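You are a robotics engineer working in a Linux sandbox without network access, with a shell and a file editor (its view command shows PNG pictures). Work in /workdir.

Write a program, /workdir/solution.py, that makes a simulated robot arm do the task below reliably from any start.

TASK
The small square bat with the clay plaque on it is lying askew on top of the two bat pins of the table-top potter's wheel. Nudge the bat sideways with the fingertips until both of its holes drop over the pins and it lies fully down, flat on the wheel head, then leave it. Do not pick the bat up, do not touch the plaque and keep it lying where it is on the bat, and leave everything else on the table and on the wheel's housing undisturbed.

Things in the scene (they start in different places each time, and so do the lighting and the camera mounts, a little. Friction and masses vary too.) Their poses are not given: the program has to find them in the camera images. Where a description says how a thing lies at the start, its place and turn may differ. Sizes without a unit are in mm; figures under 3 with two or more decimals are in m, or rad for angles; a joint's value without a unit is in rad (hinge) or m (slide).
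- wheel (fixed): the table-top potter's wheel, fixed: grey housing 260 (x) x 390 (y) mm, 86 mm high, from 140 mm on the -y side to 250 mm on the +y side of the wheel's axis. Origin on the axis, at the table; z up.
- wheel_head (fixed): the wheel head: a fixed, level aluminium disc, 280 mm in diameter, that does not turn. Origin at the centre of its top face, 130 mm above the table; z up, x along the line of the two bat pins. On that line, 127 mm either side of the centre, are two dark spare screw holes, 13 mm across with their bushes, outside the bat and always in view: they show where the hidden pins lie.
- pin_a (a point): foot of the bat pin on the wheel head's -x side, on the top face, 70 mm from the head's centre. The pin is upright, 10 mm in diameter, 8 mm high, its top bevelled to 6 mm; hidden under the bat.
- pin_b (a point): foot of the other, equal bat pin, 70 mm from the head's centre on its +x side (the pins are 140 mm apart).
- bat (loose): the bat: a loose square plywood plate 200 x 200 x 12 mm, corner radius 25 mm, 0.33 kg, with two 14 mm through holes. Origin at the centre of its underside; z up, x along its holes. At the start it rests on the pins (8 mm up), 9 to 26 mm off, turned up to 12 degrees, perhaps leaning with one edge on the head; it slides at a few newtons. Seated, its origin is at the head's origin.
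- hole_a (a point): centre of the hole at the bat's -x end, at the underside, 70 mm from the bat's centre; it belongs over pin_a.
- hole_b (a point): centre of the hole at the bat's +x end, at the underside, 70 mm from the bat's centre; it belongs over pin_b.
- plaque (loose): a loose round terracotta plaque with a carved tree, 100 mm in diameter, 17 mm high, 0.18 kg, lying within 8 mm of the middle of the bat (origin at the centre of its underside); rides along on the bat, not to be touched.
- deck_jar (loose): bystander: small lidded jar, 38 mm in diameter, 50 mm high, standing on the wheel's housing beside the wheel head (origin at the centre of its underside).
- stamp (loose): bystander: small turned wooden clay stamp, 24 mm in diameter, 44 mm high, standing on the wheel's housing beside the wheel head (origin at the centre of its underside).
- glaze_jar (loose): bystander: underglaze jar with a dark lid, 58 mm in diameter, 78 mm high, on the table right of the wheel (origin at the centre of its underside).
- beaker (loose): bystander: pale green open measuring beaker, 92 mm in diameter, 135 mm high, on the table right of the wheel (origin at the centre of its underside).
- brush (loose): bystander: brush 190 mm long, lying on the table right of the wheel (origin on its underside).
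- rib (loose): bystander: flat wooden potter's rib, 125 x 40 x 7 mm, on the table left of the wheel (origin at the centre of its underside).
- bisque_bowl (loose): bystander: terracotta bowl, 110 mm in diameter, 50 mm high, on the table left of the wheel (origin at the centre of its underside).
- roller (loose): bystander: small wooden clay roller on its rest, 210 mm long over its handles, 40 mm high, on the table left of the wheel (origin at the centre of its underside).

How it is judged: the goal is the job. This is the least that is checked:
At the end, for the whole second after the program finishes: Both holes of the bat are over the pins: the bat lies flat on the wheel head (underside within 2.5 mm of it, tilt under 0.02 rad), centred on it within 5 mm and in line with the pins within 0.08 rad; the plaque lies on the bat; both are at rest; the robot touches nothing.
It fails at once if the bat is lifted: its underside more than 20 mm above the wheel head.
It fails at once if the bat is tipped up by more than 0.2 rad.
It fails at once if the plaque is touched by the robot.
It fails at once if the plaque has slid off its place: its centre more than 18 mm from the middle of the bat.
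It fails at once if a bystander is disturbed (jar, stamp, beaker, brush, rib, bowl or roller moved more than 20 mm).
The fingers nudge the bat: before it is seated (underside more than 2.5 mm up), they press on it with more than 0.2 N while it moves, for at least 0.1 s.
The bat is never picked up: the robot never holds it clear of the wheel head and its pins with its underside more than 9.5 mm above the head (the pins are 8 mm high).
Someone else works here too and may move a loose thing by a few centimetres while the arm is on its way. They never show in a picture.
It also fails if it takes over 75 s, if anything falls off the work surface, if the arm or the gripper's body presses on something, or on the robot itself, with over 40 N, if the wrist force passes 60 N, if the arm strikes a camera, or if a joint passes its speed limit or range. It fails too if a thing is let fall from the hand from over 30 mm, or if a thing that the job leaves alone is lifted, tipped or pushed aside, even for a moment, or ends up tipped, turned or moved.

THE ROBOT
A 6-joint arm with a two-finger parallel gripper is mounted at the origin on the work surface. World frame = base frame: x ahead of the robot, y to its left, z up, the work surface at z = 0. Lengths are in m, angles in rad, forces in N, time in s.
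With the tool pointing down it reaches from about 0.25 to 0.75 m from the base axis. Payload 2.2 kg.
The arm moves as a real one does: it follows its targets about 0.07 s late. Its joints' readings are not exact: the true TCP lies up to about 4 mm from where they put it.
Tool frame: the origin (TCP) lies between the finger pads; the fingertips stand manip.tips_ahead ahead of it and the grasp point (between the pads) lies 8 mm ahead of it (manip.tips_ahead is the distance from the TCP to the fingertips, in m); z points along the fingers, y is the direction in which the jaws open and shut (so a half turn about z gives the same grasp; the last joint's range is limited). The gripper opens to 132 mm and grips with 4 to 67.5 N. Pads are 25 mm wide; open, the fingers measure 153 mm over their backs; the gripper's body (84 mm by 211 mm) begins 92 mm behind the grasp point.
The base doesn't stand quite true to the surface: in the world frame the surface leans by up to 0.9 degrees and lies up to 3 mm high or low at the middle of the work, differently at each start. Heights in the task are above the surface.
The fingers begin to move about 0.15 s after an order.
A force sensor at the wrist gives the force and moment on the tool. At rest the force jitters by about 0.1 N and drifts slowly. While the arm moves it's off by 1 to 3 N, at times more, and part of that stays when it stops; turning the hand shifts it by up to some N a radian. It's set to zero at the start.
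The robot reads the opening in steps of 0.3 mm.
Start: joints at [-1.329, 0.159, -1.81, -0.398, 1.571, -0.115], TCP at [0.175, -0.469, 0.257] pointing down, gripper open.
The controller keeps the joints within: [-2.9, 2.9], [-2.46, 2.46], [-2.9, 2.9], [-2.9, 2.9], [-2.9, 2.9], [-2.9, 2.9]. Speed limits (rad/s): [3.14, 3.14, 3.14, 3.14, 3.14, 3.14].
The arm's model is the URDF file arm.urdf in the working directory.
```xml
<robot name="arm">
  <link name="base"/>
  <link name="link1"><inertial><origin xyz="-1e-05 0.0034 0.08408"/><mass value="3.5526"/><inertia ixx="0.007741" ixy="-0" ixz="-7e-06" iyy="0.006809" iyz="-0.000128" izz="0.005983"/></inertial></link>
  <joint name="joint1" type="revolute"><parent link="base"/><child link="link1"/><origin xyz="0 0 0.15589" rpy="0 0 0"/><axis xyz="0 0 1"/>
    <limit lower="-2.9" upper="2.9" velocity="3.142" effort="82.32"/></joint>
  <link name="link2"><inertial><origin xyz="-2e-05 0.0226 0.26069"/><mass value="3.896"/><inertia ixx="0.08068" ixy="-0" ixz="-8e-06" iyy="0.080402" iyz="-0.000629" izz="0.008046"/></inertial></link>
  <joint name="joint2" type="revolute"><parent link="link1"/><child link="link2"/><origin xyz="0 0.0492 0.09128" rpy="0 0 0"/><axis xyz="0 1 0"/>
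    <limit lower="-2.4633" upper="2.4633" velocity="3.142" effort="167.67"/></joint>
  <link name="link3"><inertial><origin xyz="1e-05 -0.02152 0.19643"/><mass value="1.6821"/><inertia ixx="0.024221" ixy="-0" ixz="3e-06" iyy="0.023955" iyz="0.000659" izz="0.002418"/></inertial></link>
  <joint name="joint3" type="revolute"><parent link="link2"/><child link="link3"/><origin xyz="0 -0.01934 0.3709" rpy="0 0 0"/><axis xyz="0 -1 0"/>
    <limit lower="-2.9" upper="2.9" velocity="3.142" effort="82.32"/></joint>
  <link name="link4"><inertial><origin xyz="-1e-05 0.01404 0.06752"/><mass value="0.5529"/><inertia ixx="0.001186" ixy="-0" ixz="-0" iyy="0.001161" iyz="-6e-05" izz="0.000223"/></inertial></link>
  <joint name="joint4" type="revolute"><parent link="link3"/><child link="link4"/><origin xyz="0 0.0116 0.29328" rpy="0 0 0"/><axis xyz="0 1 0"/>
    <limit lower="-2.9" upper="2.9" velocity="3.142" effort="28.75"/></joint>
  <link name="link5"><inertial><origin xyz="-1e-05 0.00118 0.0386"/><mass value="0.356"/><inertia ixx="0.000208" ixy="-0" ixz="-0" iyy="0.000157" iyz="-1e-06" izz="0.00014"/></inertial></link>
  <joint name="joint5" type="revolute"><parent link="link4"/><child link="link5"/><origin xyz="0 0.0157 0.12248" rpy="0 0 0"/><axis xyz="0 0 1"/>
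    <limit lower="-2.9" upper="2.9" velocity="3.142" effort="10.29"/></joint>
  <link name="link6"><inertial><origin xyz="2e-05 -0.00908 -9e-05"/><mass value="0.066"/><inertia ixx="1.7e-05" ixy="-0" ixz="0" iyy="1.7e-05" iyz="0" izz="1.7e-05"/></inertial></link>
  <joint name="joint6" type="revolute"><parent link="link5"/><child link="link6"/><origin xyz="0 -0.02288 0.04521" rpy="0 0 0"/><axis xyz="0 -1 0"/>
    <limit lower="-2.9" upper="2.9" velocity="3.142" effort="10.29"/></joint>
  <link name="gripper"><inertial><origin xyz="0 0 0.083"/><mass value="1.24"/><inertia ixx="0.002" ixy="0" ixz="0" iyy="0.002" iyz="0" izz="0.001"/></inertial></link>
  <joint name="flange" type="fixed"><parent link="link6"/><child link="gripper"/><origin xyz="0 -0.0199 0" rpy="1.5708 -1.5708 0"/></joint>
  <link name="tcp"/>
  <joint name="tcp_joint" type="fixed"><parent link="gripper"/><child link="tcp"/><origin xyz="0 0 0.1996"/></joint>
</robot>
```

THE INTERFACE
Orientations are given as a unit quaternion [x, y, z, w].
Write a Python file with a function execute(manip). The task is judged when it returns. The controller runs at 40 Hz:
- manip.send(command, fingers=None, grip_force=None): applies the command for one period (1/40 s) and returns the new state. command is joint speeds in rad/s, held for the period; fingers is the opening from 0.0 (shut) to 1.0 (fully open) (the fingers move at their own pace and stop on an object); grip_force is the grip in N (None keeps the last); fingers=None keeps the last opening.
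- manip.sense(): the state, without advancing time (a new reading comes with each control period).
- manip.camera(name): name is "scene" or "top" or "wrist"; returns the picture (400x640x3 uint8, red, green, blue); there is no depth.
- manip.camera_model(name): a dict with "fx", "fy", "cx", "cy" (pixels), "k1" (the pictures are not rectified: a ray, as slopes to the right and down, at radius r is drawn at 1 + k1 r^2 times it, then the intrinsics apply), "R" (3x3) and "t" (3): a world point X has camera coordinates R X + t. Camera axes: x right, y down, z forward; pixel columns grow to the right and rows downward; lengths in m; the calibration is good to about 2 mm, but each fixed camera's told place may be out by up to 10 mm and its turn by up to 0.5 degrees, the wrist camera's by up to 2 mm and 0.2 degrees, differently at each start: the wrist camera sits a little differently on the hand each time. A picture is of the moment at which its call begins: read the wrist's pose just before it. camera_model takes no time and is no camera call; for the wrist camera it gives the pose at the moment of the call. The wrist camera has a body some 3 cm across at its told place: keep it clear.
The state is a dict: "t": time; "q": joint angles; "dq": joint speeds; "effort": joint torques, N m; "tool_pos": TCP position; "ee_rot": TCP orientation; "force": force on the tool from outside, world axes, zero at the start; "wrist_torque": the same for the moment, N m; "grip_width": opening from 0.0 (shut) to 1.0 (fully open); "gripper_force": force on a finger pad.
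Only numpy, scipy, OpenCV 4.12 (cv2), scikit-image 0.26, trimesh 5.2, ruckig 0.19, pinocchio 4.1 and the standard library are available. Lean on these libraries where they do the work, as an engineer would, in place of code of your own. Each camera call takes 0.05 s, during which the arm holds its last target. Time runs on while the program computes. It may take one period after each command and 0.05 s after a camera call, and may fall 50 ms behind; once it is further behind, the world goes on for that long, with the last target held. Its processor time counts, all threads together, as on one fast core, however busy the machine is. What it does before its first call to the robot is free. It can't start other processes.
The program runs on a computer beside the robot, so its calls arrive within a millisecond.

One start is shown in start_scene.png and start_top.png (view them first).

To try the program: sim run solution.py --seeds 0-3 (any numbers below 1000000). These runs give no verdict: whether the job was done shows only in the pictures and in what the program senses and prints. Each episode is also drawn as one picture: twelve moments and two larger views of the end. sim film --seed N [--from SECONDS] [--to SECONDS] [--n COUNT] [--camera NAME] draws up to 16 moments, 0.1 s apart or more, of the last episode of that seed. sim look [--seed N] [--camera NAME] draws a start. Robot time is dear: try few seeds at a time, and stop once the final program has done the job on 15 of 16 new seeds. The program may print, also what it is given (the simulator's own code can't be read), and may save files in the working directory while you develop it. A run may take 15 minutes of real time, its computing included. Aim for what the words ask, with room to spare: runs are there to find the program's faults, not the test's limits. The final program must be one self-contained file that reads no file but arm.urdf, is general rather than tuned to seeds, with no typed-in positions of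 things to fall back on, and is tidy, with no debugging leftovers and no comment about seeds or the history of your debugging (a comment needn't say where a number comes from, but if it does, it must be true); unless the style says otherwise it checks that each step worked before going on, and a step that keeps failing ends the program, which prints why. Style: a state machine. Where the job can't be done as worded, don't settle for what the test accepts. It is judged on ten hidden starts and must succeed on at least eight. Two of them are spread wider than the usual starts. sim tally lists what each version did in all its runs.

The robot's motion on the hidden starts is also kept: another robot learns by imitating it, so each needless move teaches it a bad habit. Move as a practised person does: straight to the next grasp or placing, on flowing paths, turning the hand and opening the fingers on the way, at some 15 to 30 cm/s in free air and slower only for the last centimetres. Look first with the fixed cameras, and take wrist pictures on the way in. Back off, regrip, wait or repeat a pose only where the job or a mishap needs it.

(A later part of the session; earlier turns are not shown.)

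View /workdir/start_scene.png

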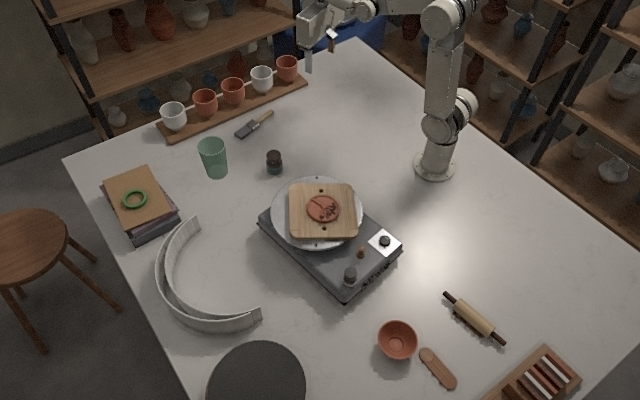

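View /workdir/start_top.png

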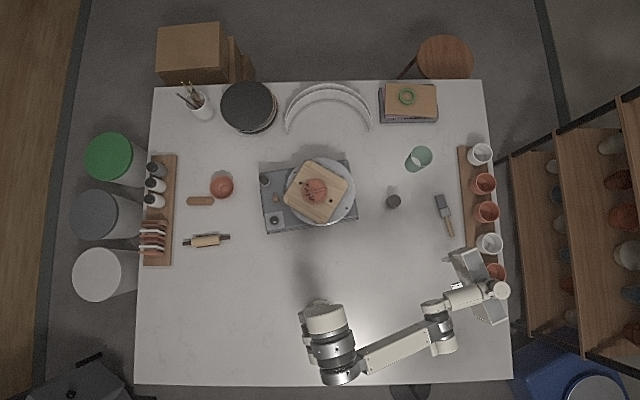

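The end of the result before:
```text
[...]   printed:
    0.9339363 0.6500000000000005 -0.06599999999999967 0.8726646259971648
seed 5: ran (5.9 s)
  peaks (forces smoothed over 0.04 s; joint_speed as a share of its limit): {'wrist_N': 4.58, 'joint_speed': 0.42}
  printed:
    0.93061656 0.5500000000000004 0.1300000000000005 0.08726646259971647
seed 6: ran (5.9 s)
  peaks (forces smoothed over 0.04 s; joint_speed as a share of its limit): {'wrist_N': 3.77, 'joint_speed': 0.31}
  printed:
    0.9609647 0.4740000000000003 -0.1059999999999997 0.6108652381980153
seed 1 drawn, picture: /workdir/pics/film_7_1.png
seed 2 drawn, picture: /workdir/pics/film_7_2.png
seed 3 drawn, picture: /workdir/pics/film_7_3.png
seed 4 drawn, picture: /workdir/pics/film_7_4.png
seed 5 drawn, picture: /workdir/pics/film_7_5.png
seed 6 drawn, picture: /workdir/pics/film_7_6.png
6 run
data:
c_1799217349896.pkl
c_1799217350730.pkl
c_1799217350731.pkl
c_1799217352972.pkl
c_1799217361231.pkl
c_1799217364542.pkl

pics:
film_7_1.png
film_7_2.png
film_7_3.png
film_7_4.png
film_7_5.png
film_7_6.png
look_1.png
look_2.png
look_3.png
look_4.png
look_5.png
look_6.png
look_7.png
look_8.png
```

```bash
cd /workdir; python3 -c "
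import pickle,glob,cv2,numpy as np
D=[pickle.load(open(f,'rb')) for f in sorted(glob.glob('data/c_*'))]
cv2.imwrite('z.png',np.vstack([np.hstack([d['w'][k][1] for k in (0,2,5)]) for d in D[:3]])[...,::-1])
cv2.imwrite('z2.png',np.vstack([np.hstack([d['w'][k][1] for k in (0,2,5)]) for d in D[3:]])[...,::-1])
"
```

View /workdir/z.png

View /workdir/z2.png

View /workdir/pics/film_7_1.png

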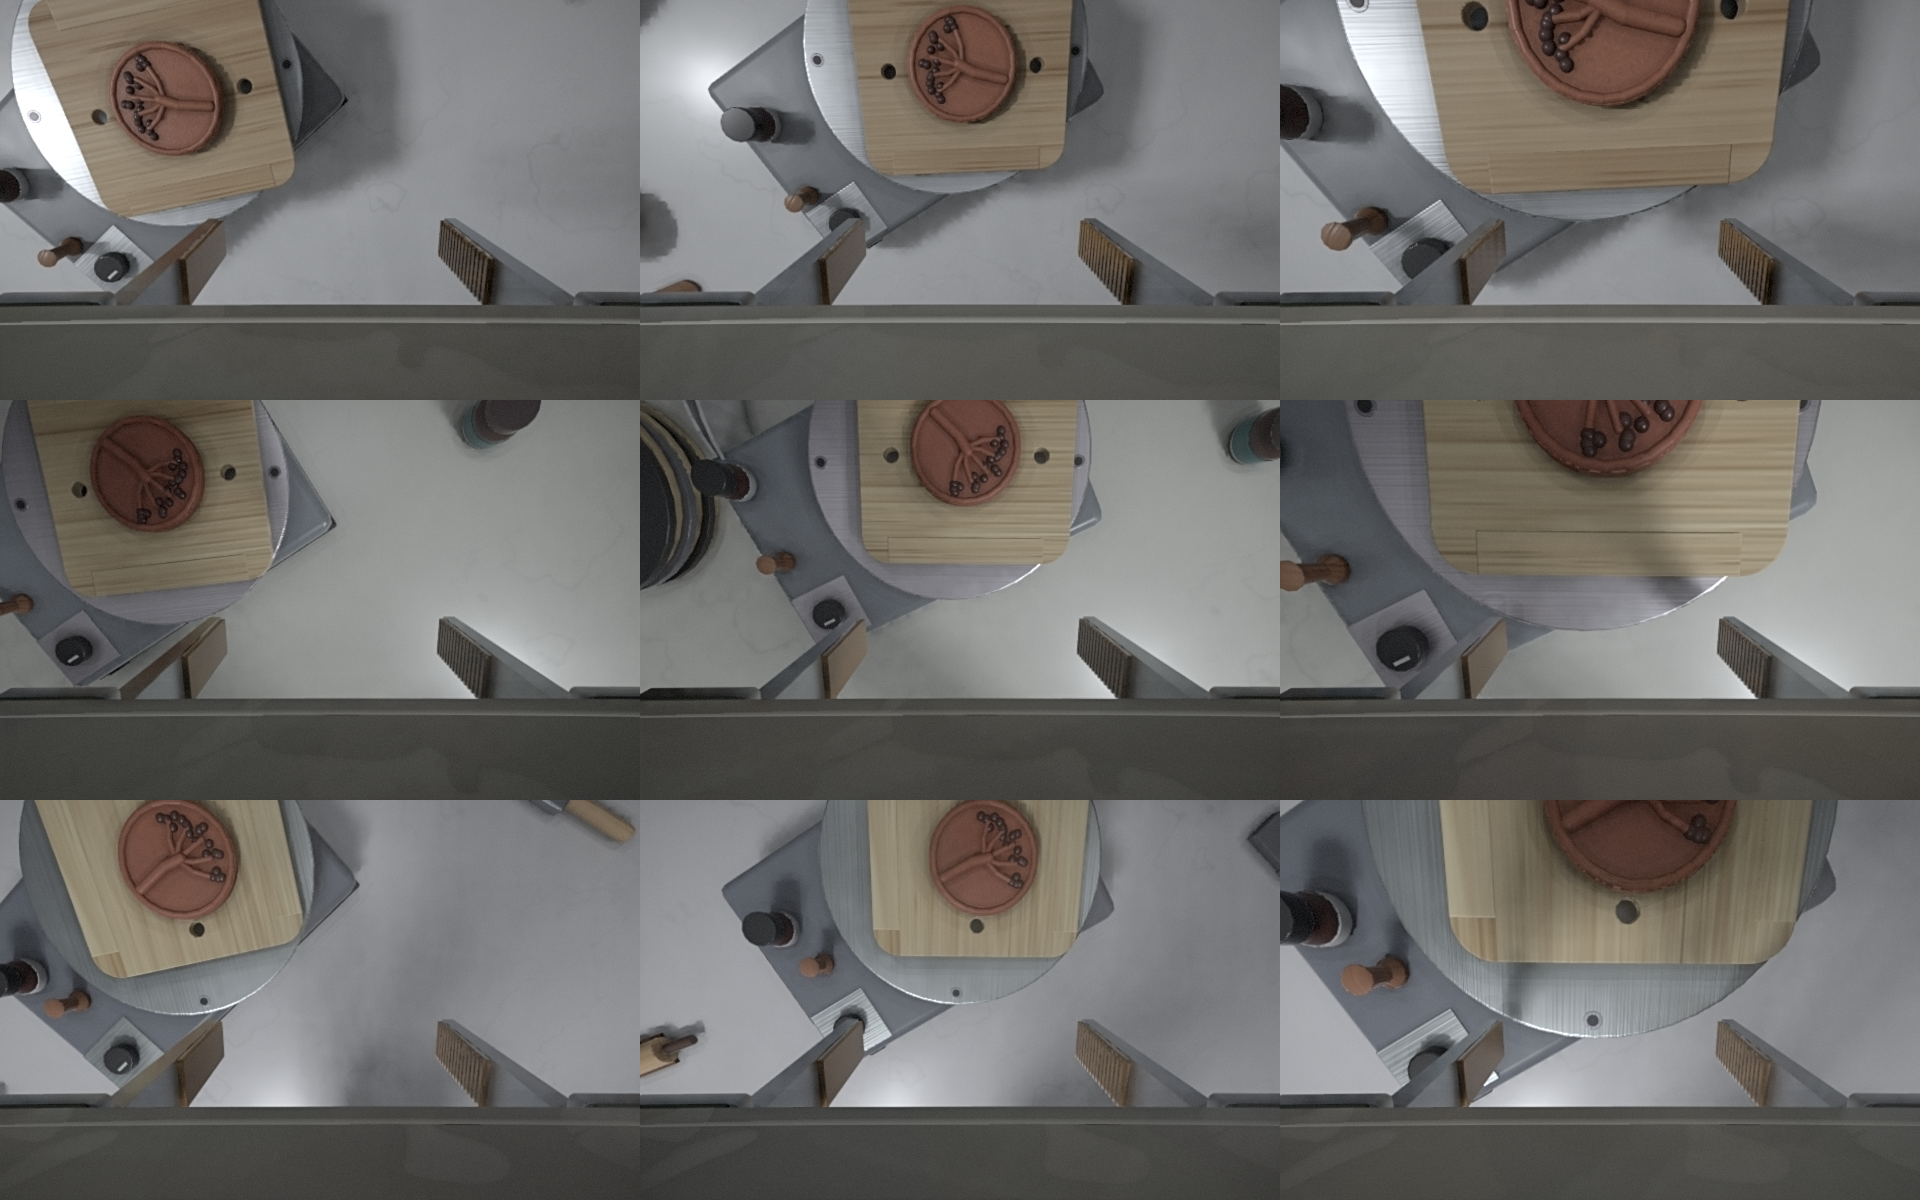

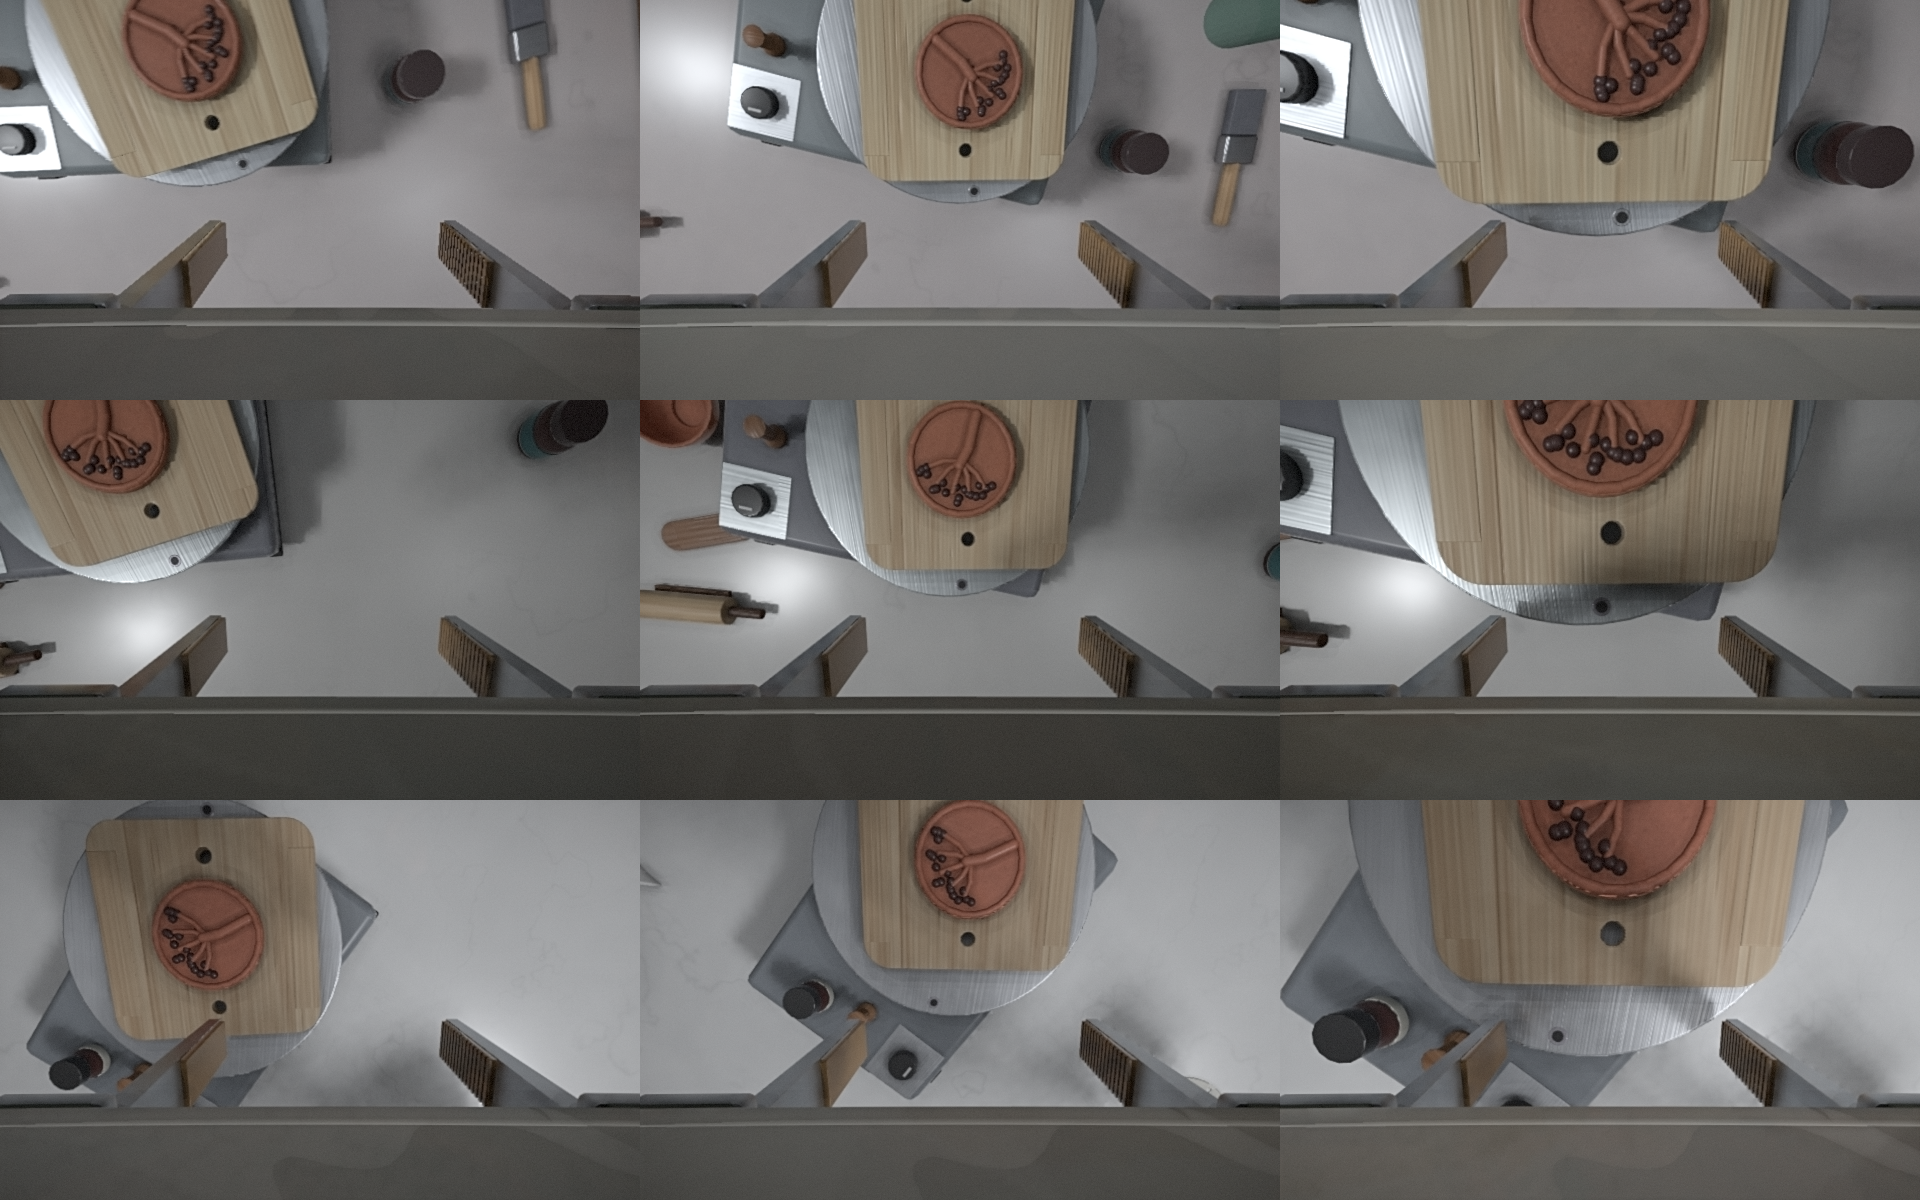

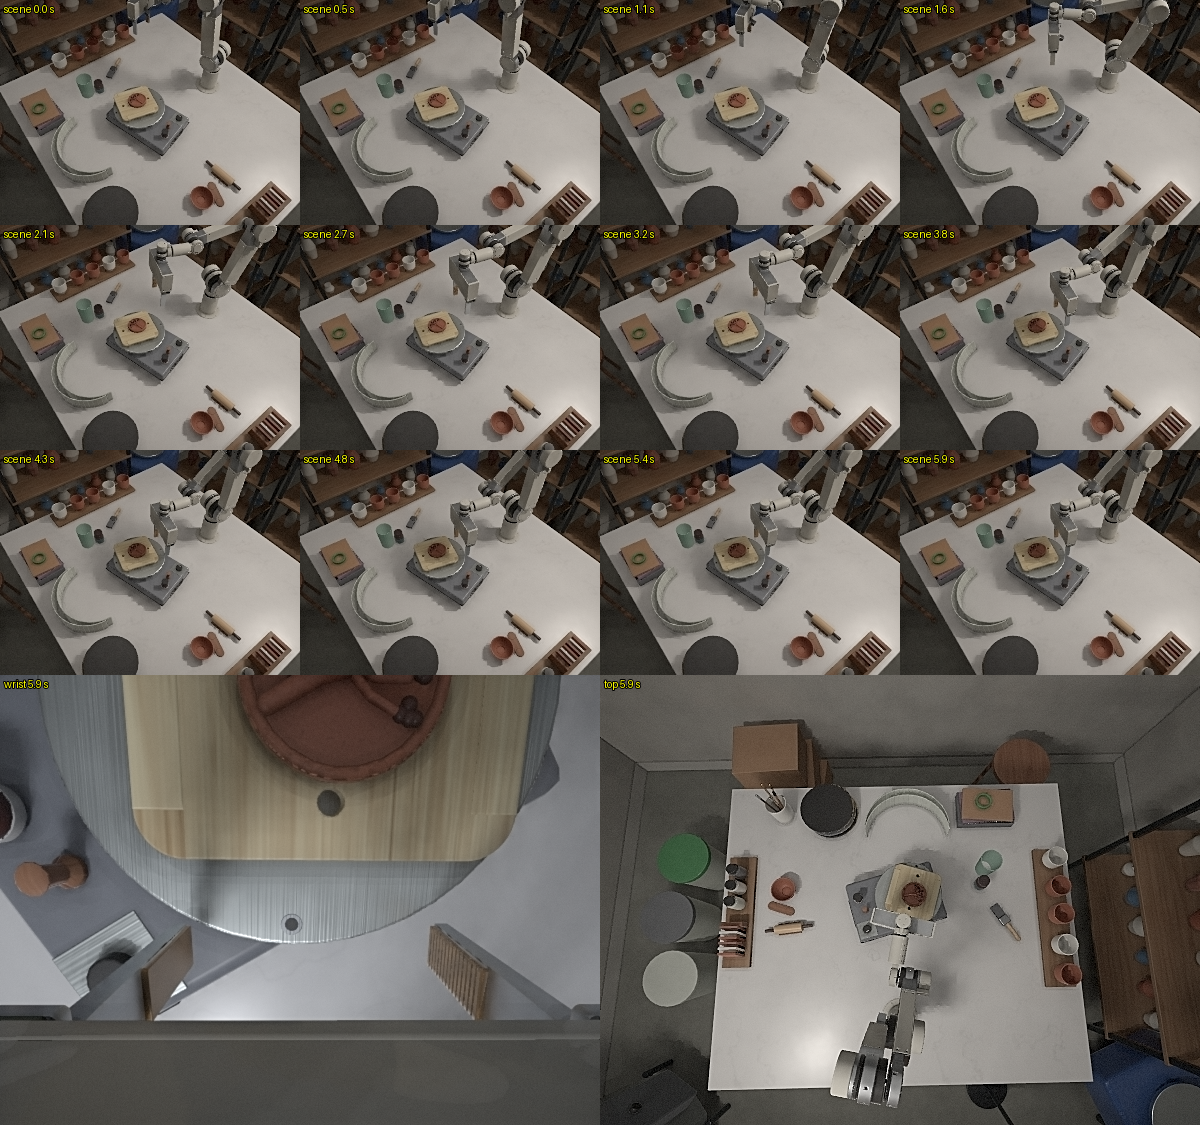

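```bash
cd /workdir; cat > dev/p1_head.py <<'E'
"""Seat a potter's bat on its two pins by nudging its edge with the fingertips.

The fixed cameras find the wheel head and the bat; wrist pictures on the way in refine
both.  A friction model of the bat on its pins picks the edge to push.  The two
fingertips then steer the bat, under the wrist camera's eye, until it drops.

Poses are (x, y, z, roll, pitch, yaw).  The head's pose is in the world, the bat's in
the head's frame, so that a seated bat has the pose zero.
"""
import cv2
import numpy as np
import pinocchio as pin
import ruckig
from scipy.ndimage import gaussian_filter1d
from scipy.spatial.transform import Rotation

cv2.setNumThreads(1)

# The things, as the task describes them (m).
HEAD_HEIGHT, HEAD_RADIUS = 0.130, 0.140
PIN_HEIGHT = 0.008
PINS = np.array([[-0.070, 0, 0], [0.070, 0, 0]])
SPARE_HOLES = np.array([[-0.127, 0, 0], [0.127, 0, 0]])
BAT_HALF, BAT_CORNER, BAT_THICK, HOLE_RADIUS = 0.100, 0.025, 0.012, 0.007
BAT_FLAT = BAT_HALF - BAT_CORNER
PLAQUE_RADIUS = 0.050
JAW_SPAN, FINGER_HALF_WIDTH, FINGER_THICK = 0.132, 0.0125, 0.0105


class Failure(Exception):
    """A step that cannot be carried out."""


E
cat > dev/p2_vision.py <<'E'
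# ---------------------------------------------------------------- geometry

def unit(angle):
    return np.stack([np.cos(angle), np.sin(angle)], -1)


def turn(angle):
    c, s = np.cos(angle), np.sin(angle)
    return np.array([[c, -s], [s, c]])


def wrap(angle, period=2 * np.pi):
    return (angle + period / 2) % period - period / 2


def at_height(xy, z):
    return np.concatenate([xy, np.full(xy.shape[:-1] + (1,), z)], -1)


def rotation(pose):
    return Rotation.from_euler("XYZ", pose[..., 3:6]).as_matrix()


def place(pose, points):
    """Points of a body, in the frame that its pose (or each of several) is given in."""
    return points @ rotation(pose).swapaxes(-1, -2) + pose[..., None, :3]


def unplace(pose, points):
    return (points - pose[:3]) @ rotation(pose)


def outside_bat(xy):
    """Signed distance from the bat's outline, for points in the bat's frame."""
    d = np.abs(xy) - BAT_FLAT
    return np.linalg.norm(np.maximum(d, 0), axis=-1) + np.minimum(d.max(-1), 0) - BAT_CORNER


def bat_outline():
    """Points round the bat and their outward normals."""
    along = np.linspace(-BAT_FLAT, BAT_FLAT, 26)
    arc = unit(np.linspace(0, np.pi / 2, 8)[1:-1])
    points = np.vstack([np.c_[np.full(26, BAT_HALF), along], BAT_FLAT + BAT_CORNER * arc])
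    normals = np.vstack([np.tile([1.0, 0.0], (26, 1)), arc])
    quarters = [turn(k * np.pi / 2).T for k in range(4)]
    return np.vstack([points @ q for q in quarters]), np.vstack([normals @ q for q in quarters])


OUTLINE, OUTLINE_NORMALS = bat_outline()


def lowest_point(bat):
    """The lowest point of the bat's underside that is over the head, in the bat's frame."""
    points = at_height(OUTLINE, 0.0)
    placed = place(bat, points)
    overhangs = np.linalg.norm(placed[:, :2], axis=1) > HEAD_RADIUS
    return points[np.argmin(placed[:, 2] + overhangs)]


def hole_offsets(bat):
    """Where each hole is, seen from the foot of its pin."""
    return place(bat, PINS) - PINS


def resting_pose(x, y, yaw):
    """The pose of a bat that lies on the pins and leans to the side it overhangs."""
    roll = -np.clip(y / 0.004, -1, 1) * PIN_HEIGHT / (BAT_HALF + abs(y))
    return np.array([x, y, PIN_HEIGHT + roll * y, roll, 0.0, yaw])


# ---------------------------------------------------------------- vision

class Picture:
    """A camera picture with its calibration, and the part of it that the hand leaves free."""

    BODY_SLOPE = 0.26  # wrist rays that slope further down than this meet the gripper's body

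    def __init__(self, model, image, fingers=None):
        self.R, self.t = np.asarray(model["R"]), np.asarray(model["t"])
        self.focal = np.array([model["fx"], model["fy"]])
        self.centre = np.array([model["cx"], model["cy"]])
        self.k1 = model["k1"]
        self.eye = -self.R.T @ self.t
        self.image = image.astype(np.float32)
        self.free = np.zeros(image.shape[:2], np.uint8)
        self.free[3:-3, 3:-3] = 1
        self.is_close = fingers is not None
        if self.is_close:
            self.free[int(self.centre[1] + self.BODY_SLOPE * self.focal[1]):] = 0
            for corners in fingers:
                cv2.fillConvexPoly(self.free, cv2.convexHull(self.project(corners).astype(np.int32)), 0)

    def project(self, points):
        c = points @ self.R.T + self.t
        ray = c[..., :2] / c[..., 2:]
        r2 = np.minimum((ray * ray).sum(-1, keepdims=True), 4.0)
        return ray * (1 + self.k1 * r2) * self.focal + self.centre

    def colours(self, pixels):
        return cv2.remap(self.image, pixels.astype(np.float32), None, cv2.INTER_LINEAR,
                         borderMode=cv2.BORDER_REPLICATE)

    def sees(self, pixels):
        grid = np.atleast_3d(pixels).reshape(pixels.shape[0], -1, 2).astype(np.float32)
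        return cv2.remap(self.free, grid, None, cv2.INTER_NEAREST).reshape(pixels.shape[:-1]) > 0

    def plan_view(self, points):
        """Log colours of a grid of world points, and which of them are in view."""
        pixels = self.project(points)
        return np.log(self.colours(pixels) + 10), self.sees(pixels)

    def clear_of_bat(self, points, head, bat, margin):
        """Which points of the head (in its frame) the bat does not hide."""
        eye = unplace(bat, unplace(head, self.eye))
        rays = unplace(bat, points) - eye
        gaps = [outside_bat(eye[:2] + rays[..., :2] * (z - eye[2]) / rays[..., 2:]) for z in (0, BAT_THICK)]
        return np.minimum(*gaps) > margin


def square_grid(half, step):
    ticks = np.arange(-round(half / step), round(half / step) + 1) * step
    return np.stack(np.meshgrid(ticks, ticks, indexing="ij"), -1)


def warmth(log_colours):
    """Red over blue: high on wood and clay, about zero on metal and on the table."""
    return log_colours[..., 0] - log_colours[..., 2]


def best_match(scores, grid):
    """The best score of a template slid over a grid, and the grid point under its middle."""
    index = np.array(np.unravel_index(np.argmax(scores), scores.shape))
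    border = (np.array(grid.shape[:2]) - scores.shape) // 2
    return scores[tuple(index)], grid[tuple(index + border)]


SEARCH_STEP = 0.004
BAT_GRID = square_grid(0.14, SEARCH_STEP)
BAT_TEMPLATES = {
    yaw: ((outside_bat(BAT_GRID @ turn(yaw)) < 0)
          + 0.7 * (np.linalg.norm(BAT_GRID, axis=-1) < PLAQUE_RADIUS)).astype(np.float32)
    for yaw in np.radians(np.arange(0, 90, 5))}


def search_bat(picture, near, reach):
    """Match the warm square with its warmer plaque: world x, y and the yaw up to a quarter turn."""
    grid = square_grid(0.14 + reach, SEARCH_STEP) + near
    colours, seen = picture.plan_view(at_height(grid, HEAD_HEIGHT + PIN_HEIGHT + BAT_THICK))
    warm, seen = warmth(colours) * seen, seen.astype(np.float32)

    def total(image, template):
        return cv2.matchTemplate(image, template, cv2.TM_CCORR)

    # Normalised correlation over the pixels that are in view.
    box = np.ones(BAT_GRID.shape[:2], np.float32)
    count, warm_sum = total(seen, box) + 1, total(warm, box)
    warm_spread = total(warm * warm, box) - warm_sum ** 2 / count
    matches = []
    for yaw, template in BAT_TEMPLATES.items():
        template_sum = total(seen, template)
        template_spread = total(seen, template ** 2) - template_sum ** 2 / count
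        scores = (total(warm, template) - warm_sum * template_sum / count) \
            / np.sqrt(np.maximum(warm_spread * template_spread, 1.0))
        matches.append((*best_match(scores * (count > 0.2 * box.size), grid), yaw))
    score, centre, yaw = max(matches, key=lambda match: match[0])
    if score < 0.7:
        raise Failure("the bat is not to be seen")
    return centre, yaw


def search_head(picture, near, reach, bat_in_world):
    """Match the head's rim by the direction of the picture's edges: world x, y."""
    step, half = 0.002, HEAD_RADIUS + 0.006
    grid = square_grid(half + reach, step) + near
    points = at_height(grid, HEAD_HEIGHT)
    colours, seen = picture.plan_view(points)
    seen &= picture.clear_of_bat(points, np.zeros(6), bat_in_world, 0.004)
    gx, gy = np.gradient(cv2.GaussianBlur(colours.mean(-1), None, 1.0))
    slope = gx + 1j * gy
    edges = seen * slope ** 2 / (np.abs(slope) ** 2 + 0.02 ** 2)
    ring = square_grid(half, step) @ np.array([1, 1j])
    rim = np.exp(2j * np.angle(ring) - 0.5 * ((np.abs(ring) - HEAD_RADIUS) / step) ** 2)
    edges, rim = (np.dstack([a.real, a.imag]).astype(np.float32) for a in (edges, rim))
    return best_match(cv2.matchTemplate(edges, rim, cv2.TM_CCORR), grid)[1]


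def darkness(picture, points, radius):
    """How much darker a spot at each world point is than the dimmer part of its surround."""
    ring = at_height(unit(np.arange(12) * np.pi / 6), 0.0)
    pixels = picture.project(points[:, None] + np.vstack([0.55 * radius * ring, 0.25 * radius * ring[::3],
                                                          1.6 * radius * ring]))
    shade = np.log(picture.colours(pixels).mean(-1) + 10)
    surround = np.sort(shade[:, 16:], axis=1)[:, 1:7].mean(1)
    return (surround - shade[:, :16].mean(1)) * picture.sees(pixels[:, :16]).all(1)


def search_pin_line(picture, head_xy, bat_xy, bat_yaw):
    """Directions of the bat's holes and of the head's spare holes."""
    def pairs(centre, z, distance, yaws, radius):
        nearby = square_grid(0.004, 0.002).reshape(-1, 2)
        spots = centre + distance * unit(np.stack([yaws, yaws + np.pi]))[:, :, None] + nearby
        dark = darkness(picture, at_height(spots, z).reshape(-1, 3), radius)
        return dark.reshape(spots.shape[:-1]).max(-1).clip(0).sum(0)

    axes = bat_yaw + np.array([0, np.pi / 2])
    axis = axes[np.argmax(pairs(bat_xy, HEAD_HEIGHT + PIN_HEIGHT + BAT_THICK, PINS[1, 0], axes, HOLE_RADIUS))]
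    yaws = axis + np.radians(np.arange(-30, 30.5, 0.5))
    scores = gaussian_filter1d(pairs(head_xy, HEAD_HEIGHT, SPARE_HOLES[1, 0], yaws, 0.005), 2)
    return axis, yaws[np.argmax(scores)]


def find_edges(picture, points, normals, strength, reach):
    """Look along each world point's normal for the strongest edge within `reach` pixels.

    Returns the pixels found, the normals in the picture and which points gave an edge."""
    pixels = picture.project(points)
    along = picture.project(points + 1e-3 * np.cross([0, 0, 1], normals)) - pixels
    along /= np.linalg.norm(along, axis=1, keepdims=True)
    across = along[:, ::-1] * [-1, 1]
    across *= np.sign(((picture.project(points + 1e-3 * normals) - pixels) * across).sum(1))[:, None]
    steps = np.arange(-reach - 3, reach + 3.1, 0.5)
    lines = pixels[:, None] + steps[:, None] * across[:, None]
    profiles = np.mean([picture.colours(lines + k * along[:, None]) for k in (-1.2, 0, 1.2)], axis=0)
    scores = strength(profiles)[:, 5:-5] * np.exp(-0.3 * (steps[5:-5] / reach) ** 2)
    peak = scores[:, 1:-1].argmax(1) + 1
    before, top, after = (scores[np.arange(len(peak)), peak + k] for k in (-1, 0, 1))
    shift = steps[5 + peak] + 0.25 * (after - before) / np.maximum(2 * top - before - after, 1e-6)
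    found = pixels + shift[:, None] * across
    good = (top > 1) & (top >= np.maximum(before, after)) & picture.sees(pixels) & picture.sees(found)
    return found, across, good


def outward_slope(profiles, blur):
    return 2 * gaussian_filter1d(profiles, 2 * blur, axis=1, order=1)


def wood_edge(profiles):
    return -outward_slope(warmth(np.log(profiles + 10)), 1.0) / 0.015


def hole_edge(profiles):
    return outward_slope(np.log(profiles.mean(-1) + 10), 0.8) / 0.03


def metal_edge(profiles):
    return np.linalg.norm(outward_slope(np.log(profiles + 10), 1.0), axis=-1) / 0.025


class Scene:
    """The poses of the head and the bat, fitted to the edges in one picture after another."""

    BAT_SPREAD = np.array([0.02, 0.02, 0.01, 0.06, 0.04, 0.2])

    def __init__(self):
        self.head = self.bat = self.head_covariance = None

    def acquire(self, picture):
        """Find the head and the bat afresh, then fit them."""
        known = self.head is not None
        near, reach = (self.head[:2], 0.08) if known else (np.array([0.5, 0.0]), 0.36)
        bat_xy, bat_yaw = search_bat(picture, near, reach)
        bat_in_world = np.r_[bat_xy, HEAD_HEIGHT + PIN_HEIGHT, 0, 0, bat_yaw]
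        near, reach = (self.head[:2], 0.036) if known else (bat_xy, 0.06)
        head_xy = search_head(picture, near, reach, bat_in_world)
        if known:
            head_yaw = self.head[5]
            bat_yaw = head_yaw + wrap(bat_yaw - head_yaw, np.pi / 2)
        else:
            bat_yaw, head_yaw = search_pin_line(picture, head_xy, bat_xy, bat_yaw)
        self.fit(picture, np.r_[head_xy, HEAD_HEIGHT, 0, 0, head_yaw],
                 resting_pose(*(bat_xy - head_xy) @ turn(head_yaw), bat_yaw - head_yaw),
                 np.diag([0.01, 0.01, 0.005, 0.008, 0.008, 0.03]) ** 2,
                 (12, 6, 3, 2) if picture.is_close else (3, 2, 2))

    def track(self, picture, bat_guess, travel, swing):
        """Refit after the hand has gone `travel` m and turned `swing` rad."""
        drift = np.repeat([0.0003 + 0.015 * travel + 0.002 * swing, 0.0003 + 0.003 * swing], 3)
        self.fit(picture, self.head, bat_guess, self.head_covariance + np.diag(drift ** 2), (12, 4, 2))

    def fit(self, picture, head, bat, head_covariance, reaches):
        """Robust Gauss-Newton fit, searching for the edges in ever narrower bands."""
        prior = np.r_[head, bat]
        prior_weight = np.diag(np.r_[np.zeros(6), self.BAT_SPREAD ** -2.0])
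        prior_weight[:6, :6] = np.linalg.inv(head_covariance)
        nudges = np.vstack([np.zeros(12), 1e-5 * np.eye(12)])
        state = prior.copy()
        for reach in reaches:
            points, on_bat, found, across, noise = self.measure(picture, state[:6], state[6:], reach)
            supports, heights = self.supports(state[6:])
            for _ in range(3):
                states = state + nudges
                in_head = np.where(on_bat[:, None], place(states[:, 6:], points), points)
                misses = ((picture.project(place(states[:, :6], in_head)) - found) * across).sum(-1)
                gaps = place(states[:, 6:], supports)[..., 2] - heights
                errors = np.hstack([misses / noise, gaps / 0.0004])
                jacobian = (errors[1:] - errors[0]) / 1e-5
                weights = 1 / (1 + (np.r_[misses[0] / (0.25 * reach), gaps[0] / (0.0005 * reach)]) ** 2)
                information = (jacobian * weights) @ jacobian.T + prior_weight
                state -= np.linalg.solve(information, (jacobian * weights) @ errors[0] + prior_weight @ (state - prior))
        agree = np.abs(misses[0]) < 1.0
        self.debug = (found, on_bat, misses[0], gaps[0])
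        if (agree & on_bat).sum() < max(20, 0.5 * on_bat.sum()) or (agree & ~on_bat).sum() < 15:
            raise Failure("the bat and the head do not fit the picture")
        self.head, self.bat = state[:6], state[6:]
        self.head_covariance = np.linalg.inv(information)[:6, :6]

    @staticmethod
    def supports(bat):
        """Points of the bat's underside that must be resting on something, and their heights."""
        on_pin = np.linalg.norm(hole_offsets(bat)[:, :2], axis=1) > HOLE_RADIUS
        points = unplace(bat, PINS[on_pin] + [0, 0, PIN_HEIGHT]) * [1, 1, 0]
        heights = np.full(len(points), PIN_HEIGHT)
        if on_pin.all() and abs(bat[1]) > 0.006:
            return np.vstack([points, lowest_point(bat)]), np.r_[heights, 0.0]
        return points, heights

    @staticmethod
    def measure(picture, head, bat, reach):
        """Model points, whether each is the bat's, its pixel, the direction measured and the noise."""
        to_head = rotation(head)
        to_bat = to_head @ rotation(bat)
        parts = []

        def add(points, on_bat, found, across, good, noise):
            count = good.sum()
            parts.append((points[good], np.full(count, on_bat), found[good], across[good], np.full(count, noise)))

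        def add_bat_edges(points, normals, strength, reach):
            world = place(head, place(bat, points))
            add(points, True, *find_edges(picture, world, at_height(normals, 0.0) @ to_bat.T, strength, reach), 1.0)

        # The bat's silhouette is its lower edge where the camera sees its side.
        eye = unplace(bat, unplace(head, picture.eye))
        side_hidden = ((eye[:2] - OUTLINE) * OUTLINE_NORMALS).sum(1) < 0
        add_bat_edges(np.c_[OUTLINE, BAT_THICK * side_hidden], OUTLINE_NORMALS, wood_edge, reach)
        if picture.is_close and reach <= 6:
            ring = np.tile(unit(np.arange(12) * np.pi / 6), (2, 1))
            rims = np.repeat(PINS, 12, axis=0) + at_height(HOLE_RADIUS * ring, BAT_THICK)
            add_bat_edges(rims, ring, hole_edge, min(reach, 3))

        radial = at_height(unit(np.linspace(0, 2 * np.pi, 150, endpoint=False)), 0.0)
        rim = HEAD_RADIUS * radial
        found, across, good = find_edges(picture, place(head, rim), radial @ to_head.T, metal_edge, min(reach, 6))
        add(rim, False, found, across, good & picture.clear_of_bat(rim, head, bat, 0.004), 1.5)

        nearby = at_height(square_grid(0.004, 0.0005).reshape(-1, 2), 0.0)
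        for hole in SPARE_HOLES[picture.clear_of_bat(SPARE_HOLES, head, bat, 0.003)]:
            spots = place(head, hole + nearby)
            dark = darkness(picture, spots, 0.0045)
            if dark.max() > 0.1 and picture.sees(picture.project(place(head, hole + 2 * nearby))).all():
                found = picture.project(np.average(spots, axis=0, weights=(dark - 0.7 * dark.max()).clip(0)))
                add(np.tile(hole, (2, 1)), False, np.tile(found, (2, 1)), np.eye(2), np.ones(2, bool), 0.4)
        return [np.concatenate(column) for column in zip(*parts)]


def finger_boxes(state, tips_ahead):
    """World corners of a generous box round each finger."""
    gap = state["grip_width"] * JAW_SPAN / 2
    corners = np.array([[x, y, z] for x in (-0.016, 0.016)
                        for z, back in ((tips_ahead + 0.002, 0.014), (-0.08, 0.024))
                        for y in (gap - 0.004, gap + back)])
    tool = Rotation.from_quat(state["ee_rot"])
    return [tool.apply(corners * [1, side, 1]) + state["tool_pos"] for side in (-1, 1)]


E
cat > dev/tv.py <<'E'
import pickle,glob,time,sys
exec(open('dev/p1_head.py').read()+open('dev/p2_vision.py').read())
np.set_printoptions(precision=1,suppress=True,linewidth=200,sign=' ',floatmode='fixed')
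U=np.array([1e3]*3+[57.3]*3)
def draw(p,sc):
    im=cv2.resize(p.image.astype(np.uint8)[...,::-1],None,fx=2,fy=2).copy()
    f,ob,m,g=sc.debug
    for u,e in zip(f,m): cv2.circle(im,tuple((u*2+.5).round().astype(int)),1,(0,255,0) if abs(e)<1 else (0,0,255),-1)
    return im
def rep(n,sc,t):
    f,ob,m,g=sc.debug
    print(n,sc.head*U,sc.bat*U,'n',ob.sum(),(~ob).sum(),'med %.2f %.2f'%(np.median(abs(m[ob])),np.median(abs(m[~ob]))),g*1e3,'%dms'%(1e3*(time.process_time()-t)))
if __name__=='__main__':
  out=[]
  for f in sorted(glob.glob('data/c_*')):
    d=pickle.load(open(f,'rb'));sc=Scene();print()
    for n in ['top','scene']:
        t=time.process_time();p=Picture(*d[n]);sc.acquire(p);rep(n[:3],sc,t)
    last=None
    for k,(m,im,s) in enumerate(d['w']):
        t=time.process_time();p=Picture(m,im,finger_boxes(s,0.019))
        try:
            if last is None: sc.acquire(p)
            else: sc.track(p,sc.bat,np.linalg.norm(s['tool_pos']-last['tool_pos']),(Rotation.from_quat(s['ee_rot'])*Rotation.from_quat(last['ee_rot']).inv()).magnitude())
            last=s
        except Failure as e: print(e)
        rep('w%d '%k,sc,t)
    out.append(draw(p,sc)[:620])
  cv2.imwrite('z.png',np.vstack([np.hstack(out[i:i+2]) for i in (0,2,4)]))
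E
OMP_NUM_THREADS=1 python3 dev/tv.py
```

```text

top [532.5 -48.6 141.4   0.0   0.0  61.7] [-19.7  14.0   7.1  -4.0   0.0   1.0] n 128 133 med 0.46 0.24 [ 0.0  0.1 -0.0] 322ms
sce [541.5 -36.9 134.9  -0.2   0.1  62.2] [-13.1  13.2   7.1  -4.0   0.1   0.1] n 128 125 med 0.42 0.30 [ 0.2 -0.1 -0.0] 345ms
w0  [532.1 -43.7 127.7  -0.4   0.0  62.0] [-16.4  14.0   7.1  -4.1  -0.0   0.5] n 117 80 med 0.14 0.46 [ 0.1  0.2 -0.0] 353ms
w1  [533.2 -43.8 127.5  -0.4  -0.0  61.9] [-16.6  14.6   7.1  -4.0  -0.0   0.5] n 105 81 med 0.15 0.64 [ 0.1  0.1  0.0] 27ms
w2  [533.5 -43.7 127.2  -0.5  -0.1  61.9] [-16.5  14.7   7.1  -4.0   0.1   0.5] n 105 80 med 0.16 0.60 [ 0.2  0.1  0.1] 26ms
w3  [533.6 -43.7 127.2  -0.6  -0.1  61.9] [-16.4  14.6   7.1  -4.0   0.0   0.5] n 103 76 med 0.16 0.62 [ 0.2  0.1  0.1] 26ms
w4  [534.9 -43.8 127.0  -0.6  -0.1  61.9] [-16.7  15.7   7.0  -4.0   0.0   0.5] n 93 61 med 0.16 0.46 [ 0.1  0.1  0.1] 22ms
w5  [535.4 -44.2 127.0  -0.6  -0.1  61.9] [-16.2  16.2   6.9  -4.0  -0.1   0.5] n 83 50 med 0.20 0.20 [-0.0  0.1 -0.0] 21ms

top [655.7 -52.4 130.0  -0.1   0.1  49.5] [-13.3  -2.2   8.1  -1.2   0.0  -0.7] n 128 141 med 0.22 0.37 [ 0.0  0.0] 166ms
sce [661.1 -47.6 137.0  -0.2   0.0  49.5] [-17.8  -4.9   7.8   2.6   0.1   1.4] n 128 117 med 0.33 0.28 [ 0.1 -0.0] 336ms
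w0  [664.5 -52.8 126.1  -0.5  -0.1  50.2] [-16.3  -1.1   8.0   5.0   0.0  -0.6] n 111 80 med 0.16 0.51 [ 0.1  0.0] 365ms
w1  [664.7 -53.7 127.4  -0.6  -0.1  50.2] [-16.2  -1.3   8.0   4.8  -0.0  -0.6] n 102 89 med 0.18 0.67 [ 0.1  0.2] 26ms
w2  [664.8 -54.0 127.9  -0.7  -0.2  50.2] [-16.2  -1.3   8.0   5.0  -0.0  -0.5] n 101 85 med 0.17 0.54 [ 0.1  0.1] 25ms
w3  [664.7 -54.0 128.1  -0.7  -0.2  50.2] [-16.1  -1.4   8.0   5.1  -0.0  -0.6] n 100 83 med 0.17 0.57 [ 0.1  0.1] 25ms
w4  [664.9 -53.7 127.8  -0.7  -0.3  50.3] [-16.5  -1.5   7.9   5.4  -0.0  -0.5] n 92 72 med 0.17 0.75 [ 0.1  0.1] 20ms
w5  [664.8 -54.6 128.0  -0.8  -0.3  50.3] [-15.7  -1.2   8.0   5.3   0.0  -0.6] n 62 60 med 0.11 0.65 [ 0.1  0.1] 20ms

top [497.9 -32.6 136.4  -0.1  -0.0 163.4] [-14.1  16.8   6.9  -3.8   0.0   2.3] n 128 132 med 0.59 0.53 [ 0.1 -0.0  0.0] 273ms
sce [519.9 -35.0 133.1  -0.3   0.3 164.7] [-10.7  15.2   6.9  -3.8   0.0  -0.0] n 128 131 med 0.66 0.29 [-0.0 -0.1  0.2] 434ms
w0  [506.6 -48.1 131.9  -0.3   0.6 162.5] [-12.8  15.7   7.0  -4.1  -0.0   1.7] n 88 80 med 0.24 0.71 [ 0.1  0.2 -0.1] 341ms
w1  [506.9 -47.5 131.0  -0.4   0.6 162.6] [-13.4  15.1   7.0  -3.9   0.0   1.6] n 87 77 med 0.18 0.48 [ 0.0  0.0  0.0] 26ms
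w2  [507.0 -47.3 130.4  -0.4   0.6 162.7] [-13.6  15.1   6.9  -3.9  -0.0   1.5] n 89 78 med 0.16 0.48 [ 0.0 -0.0  0.0] 25ms
w3  [507.1 -47.0 130.1  -0.5   0.7 162.8] [-13.4  15.3   6.9  -3.9   0.0   1.4] n 85 75 med 0.15 0.43 [ 0.0 -0.0  0.0] 24ms
w4  [507.3 -46.7 129.5  -0.5   0.7 162.8] [-13.7  15.5   6.9  -3.9  -0.0   1.4] n 77 63 med 0.17 0.52 [ 0.0  0.0  0.0] 22ms
w5  [507.4 -46.6 129.1  -0.5   0.6 162.8] [-13.7  15.5   7.0  -4.0  -0.0   1.4] n 70 60 med 0.17 0.89 [ 0.0  0.0 -0.1] 21ms

top [ 531.3 -103.4  137.7    0.0   -0.1    8.5] [ -8.8 -13.0   7.2   3.7  -0.0  -8.9] n 128 132 med 0.22 0.19 [ 0.0  0.0  0.0] 142ms
sce [523.4 -89.1 128.2   0.3  -0.1   7.9] [-8.9 -6.0  7.7  2.8 -0.0 -7.2] n 128 135 med 0.14 0.42 [-0.0  0.0] 334ms
w0  [ 521.1 -107.1  128.2   -0.3   -0.2    7.9] [-13.1  -6.9   7.6   4.0  -0.0  -8.2] n 87 70 med 0.24 0.51 [-0.0  0.1  0.0] 343ms
w1  [ 521.1 -107.8  128.0   -0.4   -0.2    8.0] [-12.4  -6.2   7.6   3.9   0.0  -8.1] n 92 66 med 0.16 0.21 [ 0.0  0.0  0.0] 26ms
w2  [ 521.1 -108.3  127.9   -0.4   -0.3    8.0] [-12.2  -6.2   7.6   3.9   0.0  -8.0] n 95 67 med 0.15 0.24 [ 0.0  0.0  0.0] 26ms
w3  [ 521.1 -108.3  127.4   -0.5   -0.3    8.0] [-12.0  -6.0   7.6   4.0  -0.0  -8.0] n 92 66 med 0.16 0.20 [-0.0  0.0  0.0] 25ms
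w4  [ 521.1 -107.8  126.4   -0.5   -0.3    8.0] [-11.8  -6.0   7.6   4.0   0.0  -8.0] n 82 62 med 0.17 0.22 [ 0.0  0.0  0.0] 26ms
w5  [ 521.3 -107.7  126.7   -0.5   -0.3    8.0] [-11.8  -5.8   7.6   4.1   0.0  -7.9] n 77 47 med 0.20 0.22 [ 0.0  0.0] 25ms

top [552.2 149.8 138.9  -0.1  -0.0  10.9] [ -8.9 -19.0   6.8   3.7  -0.1  -6.2] n 128 134 med 0.50 0.40 [-0.0  0.1  0.0] 147ms
sce [557.6 148.8 137.7  -0.2   0.3  11.4] [ -6.9 -17.3   6.9   3.6   0.1  -6.7] n 128 130 med 0.19 0.17 [ 0.1 -0.1  0.0] 332ms
w0  [555.6 148.1 131.1   0.1  -0.3  10.7] [ -9.4 -18.3   6.8   3.7  -0.1  -6.1] n 77 56 med 0.13 0.42 [-0.1  0.1 -0.0] 342ms
w1  [556.4 149.0 130.4   0.0  -0.4  10.7] [ -9.9 -17.9   6.8   3.7  -0.0  -6.1] n 86 67 med 0.27 0.52 [-0.0  0.0  0.0] 25ms
w2  [556.3 149.3 130.4  -0.0  -0.5  10.8] [ -9.5 -17.6   6.8   3.7  -0.0  -5.9] n 93 70 med 0.20 0.43 [-0.1  0.1  0.0] 26ms
w3  [556.2 149.5 130.1  -0.1  -0.6  10.8] [ -9.4 -17.7   6.8   3.7  -0.1  -6.0] n 90 68 med 0.20 0.46 [-0.1  0.1  0.0] 25ms
w4  [556.2 149.8 129.5  -0.0  -0.7  10.9] [ -9.4 -17.6   6.8   3.7  -0.1  -6.1] n 81 59 med 0.28 0.44 [-0.2  0.1 -0.0] 24ms
w5  [556.0 150.0 129.3   0.0  -0.8  10.9] [ -9.1 -17.6   6.8   3.7  -0.1  -6.0] n 73 53 med 0.28 0.49 [-0.2  0.1 -0.0] 24ms

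top [477.8 -88.1 136.9  -0.1   0.0 115.4] [-13.6  12.4   7.2  -3.8   0.0   8.2] n 128 139 med 0.36 0.36 [ 0.1  0.0 -0.0] 148ms
sce [493.2 -81.2 135.0  -0.1   0.2 115.0] [-14.5  13.4   7.1  -3.7   0.0   8.5] n 128 130 med 0.30 0.18 [ 0.0 -0.0  0.0] 335ms
w0  [477.8 -86.3 131.8  -0.0   0.7 116.8] [-14.6  13.6   7.3  -3.8   0.1   6.5] n 135 87 med 0.19 0.31 [-0.0  0.4  0.0] 352ms
w1  [478.6 -87.2 132.1  -0.2   0.8 115.2] [-14.6  13.0   7.3  -3.8   0.0   8.4] n 100 95 med 0.20 0.43 [ 0.2  0.2 -0.0] 26ms
w2  [478.8 -87.4 132.4  -0.2   0.8 115.2] [-14.5  12.9   7.3  -3.8   0.0   8.5] n 92 93 med 0.21 0.35 [ 0.2  0.1  0.0] 26ms
w3  [478.9 -87.3 132.4  -0.3   0.8 115.2] [-14.5  13.0   7.3  -3.8   0.0   8.5] n 89 91 med 0.22 0.32 [ 0.2  0.1  0.0] 25ms
w4  [479.2 -87.2 132.1  -0.3   0.9 115.2] [-14.5  13.1   7.3  -3.7   0.0   8.6] n 81 80 med 0.16 0.41 [ 0.2  0.1  0.0] 23ms
w5  [479.4 -87.0 132.1  -0.4   0.9 115.2] [-14.6  13.2   7.3  -3.8   0.0   8.5] n 75 66 med 0.16 0.56 [ 0.2  0.1  0.0] 22ms
```

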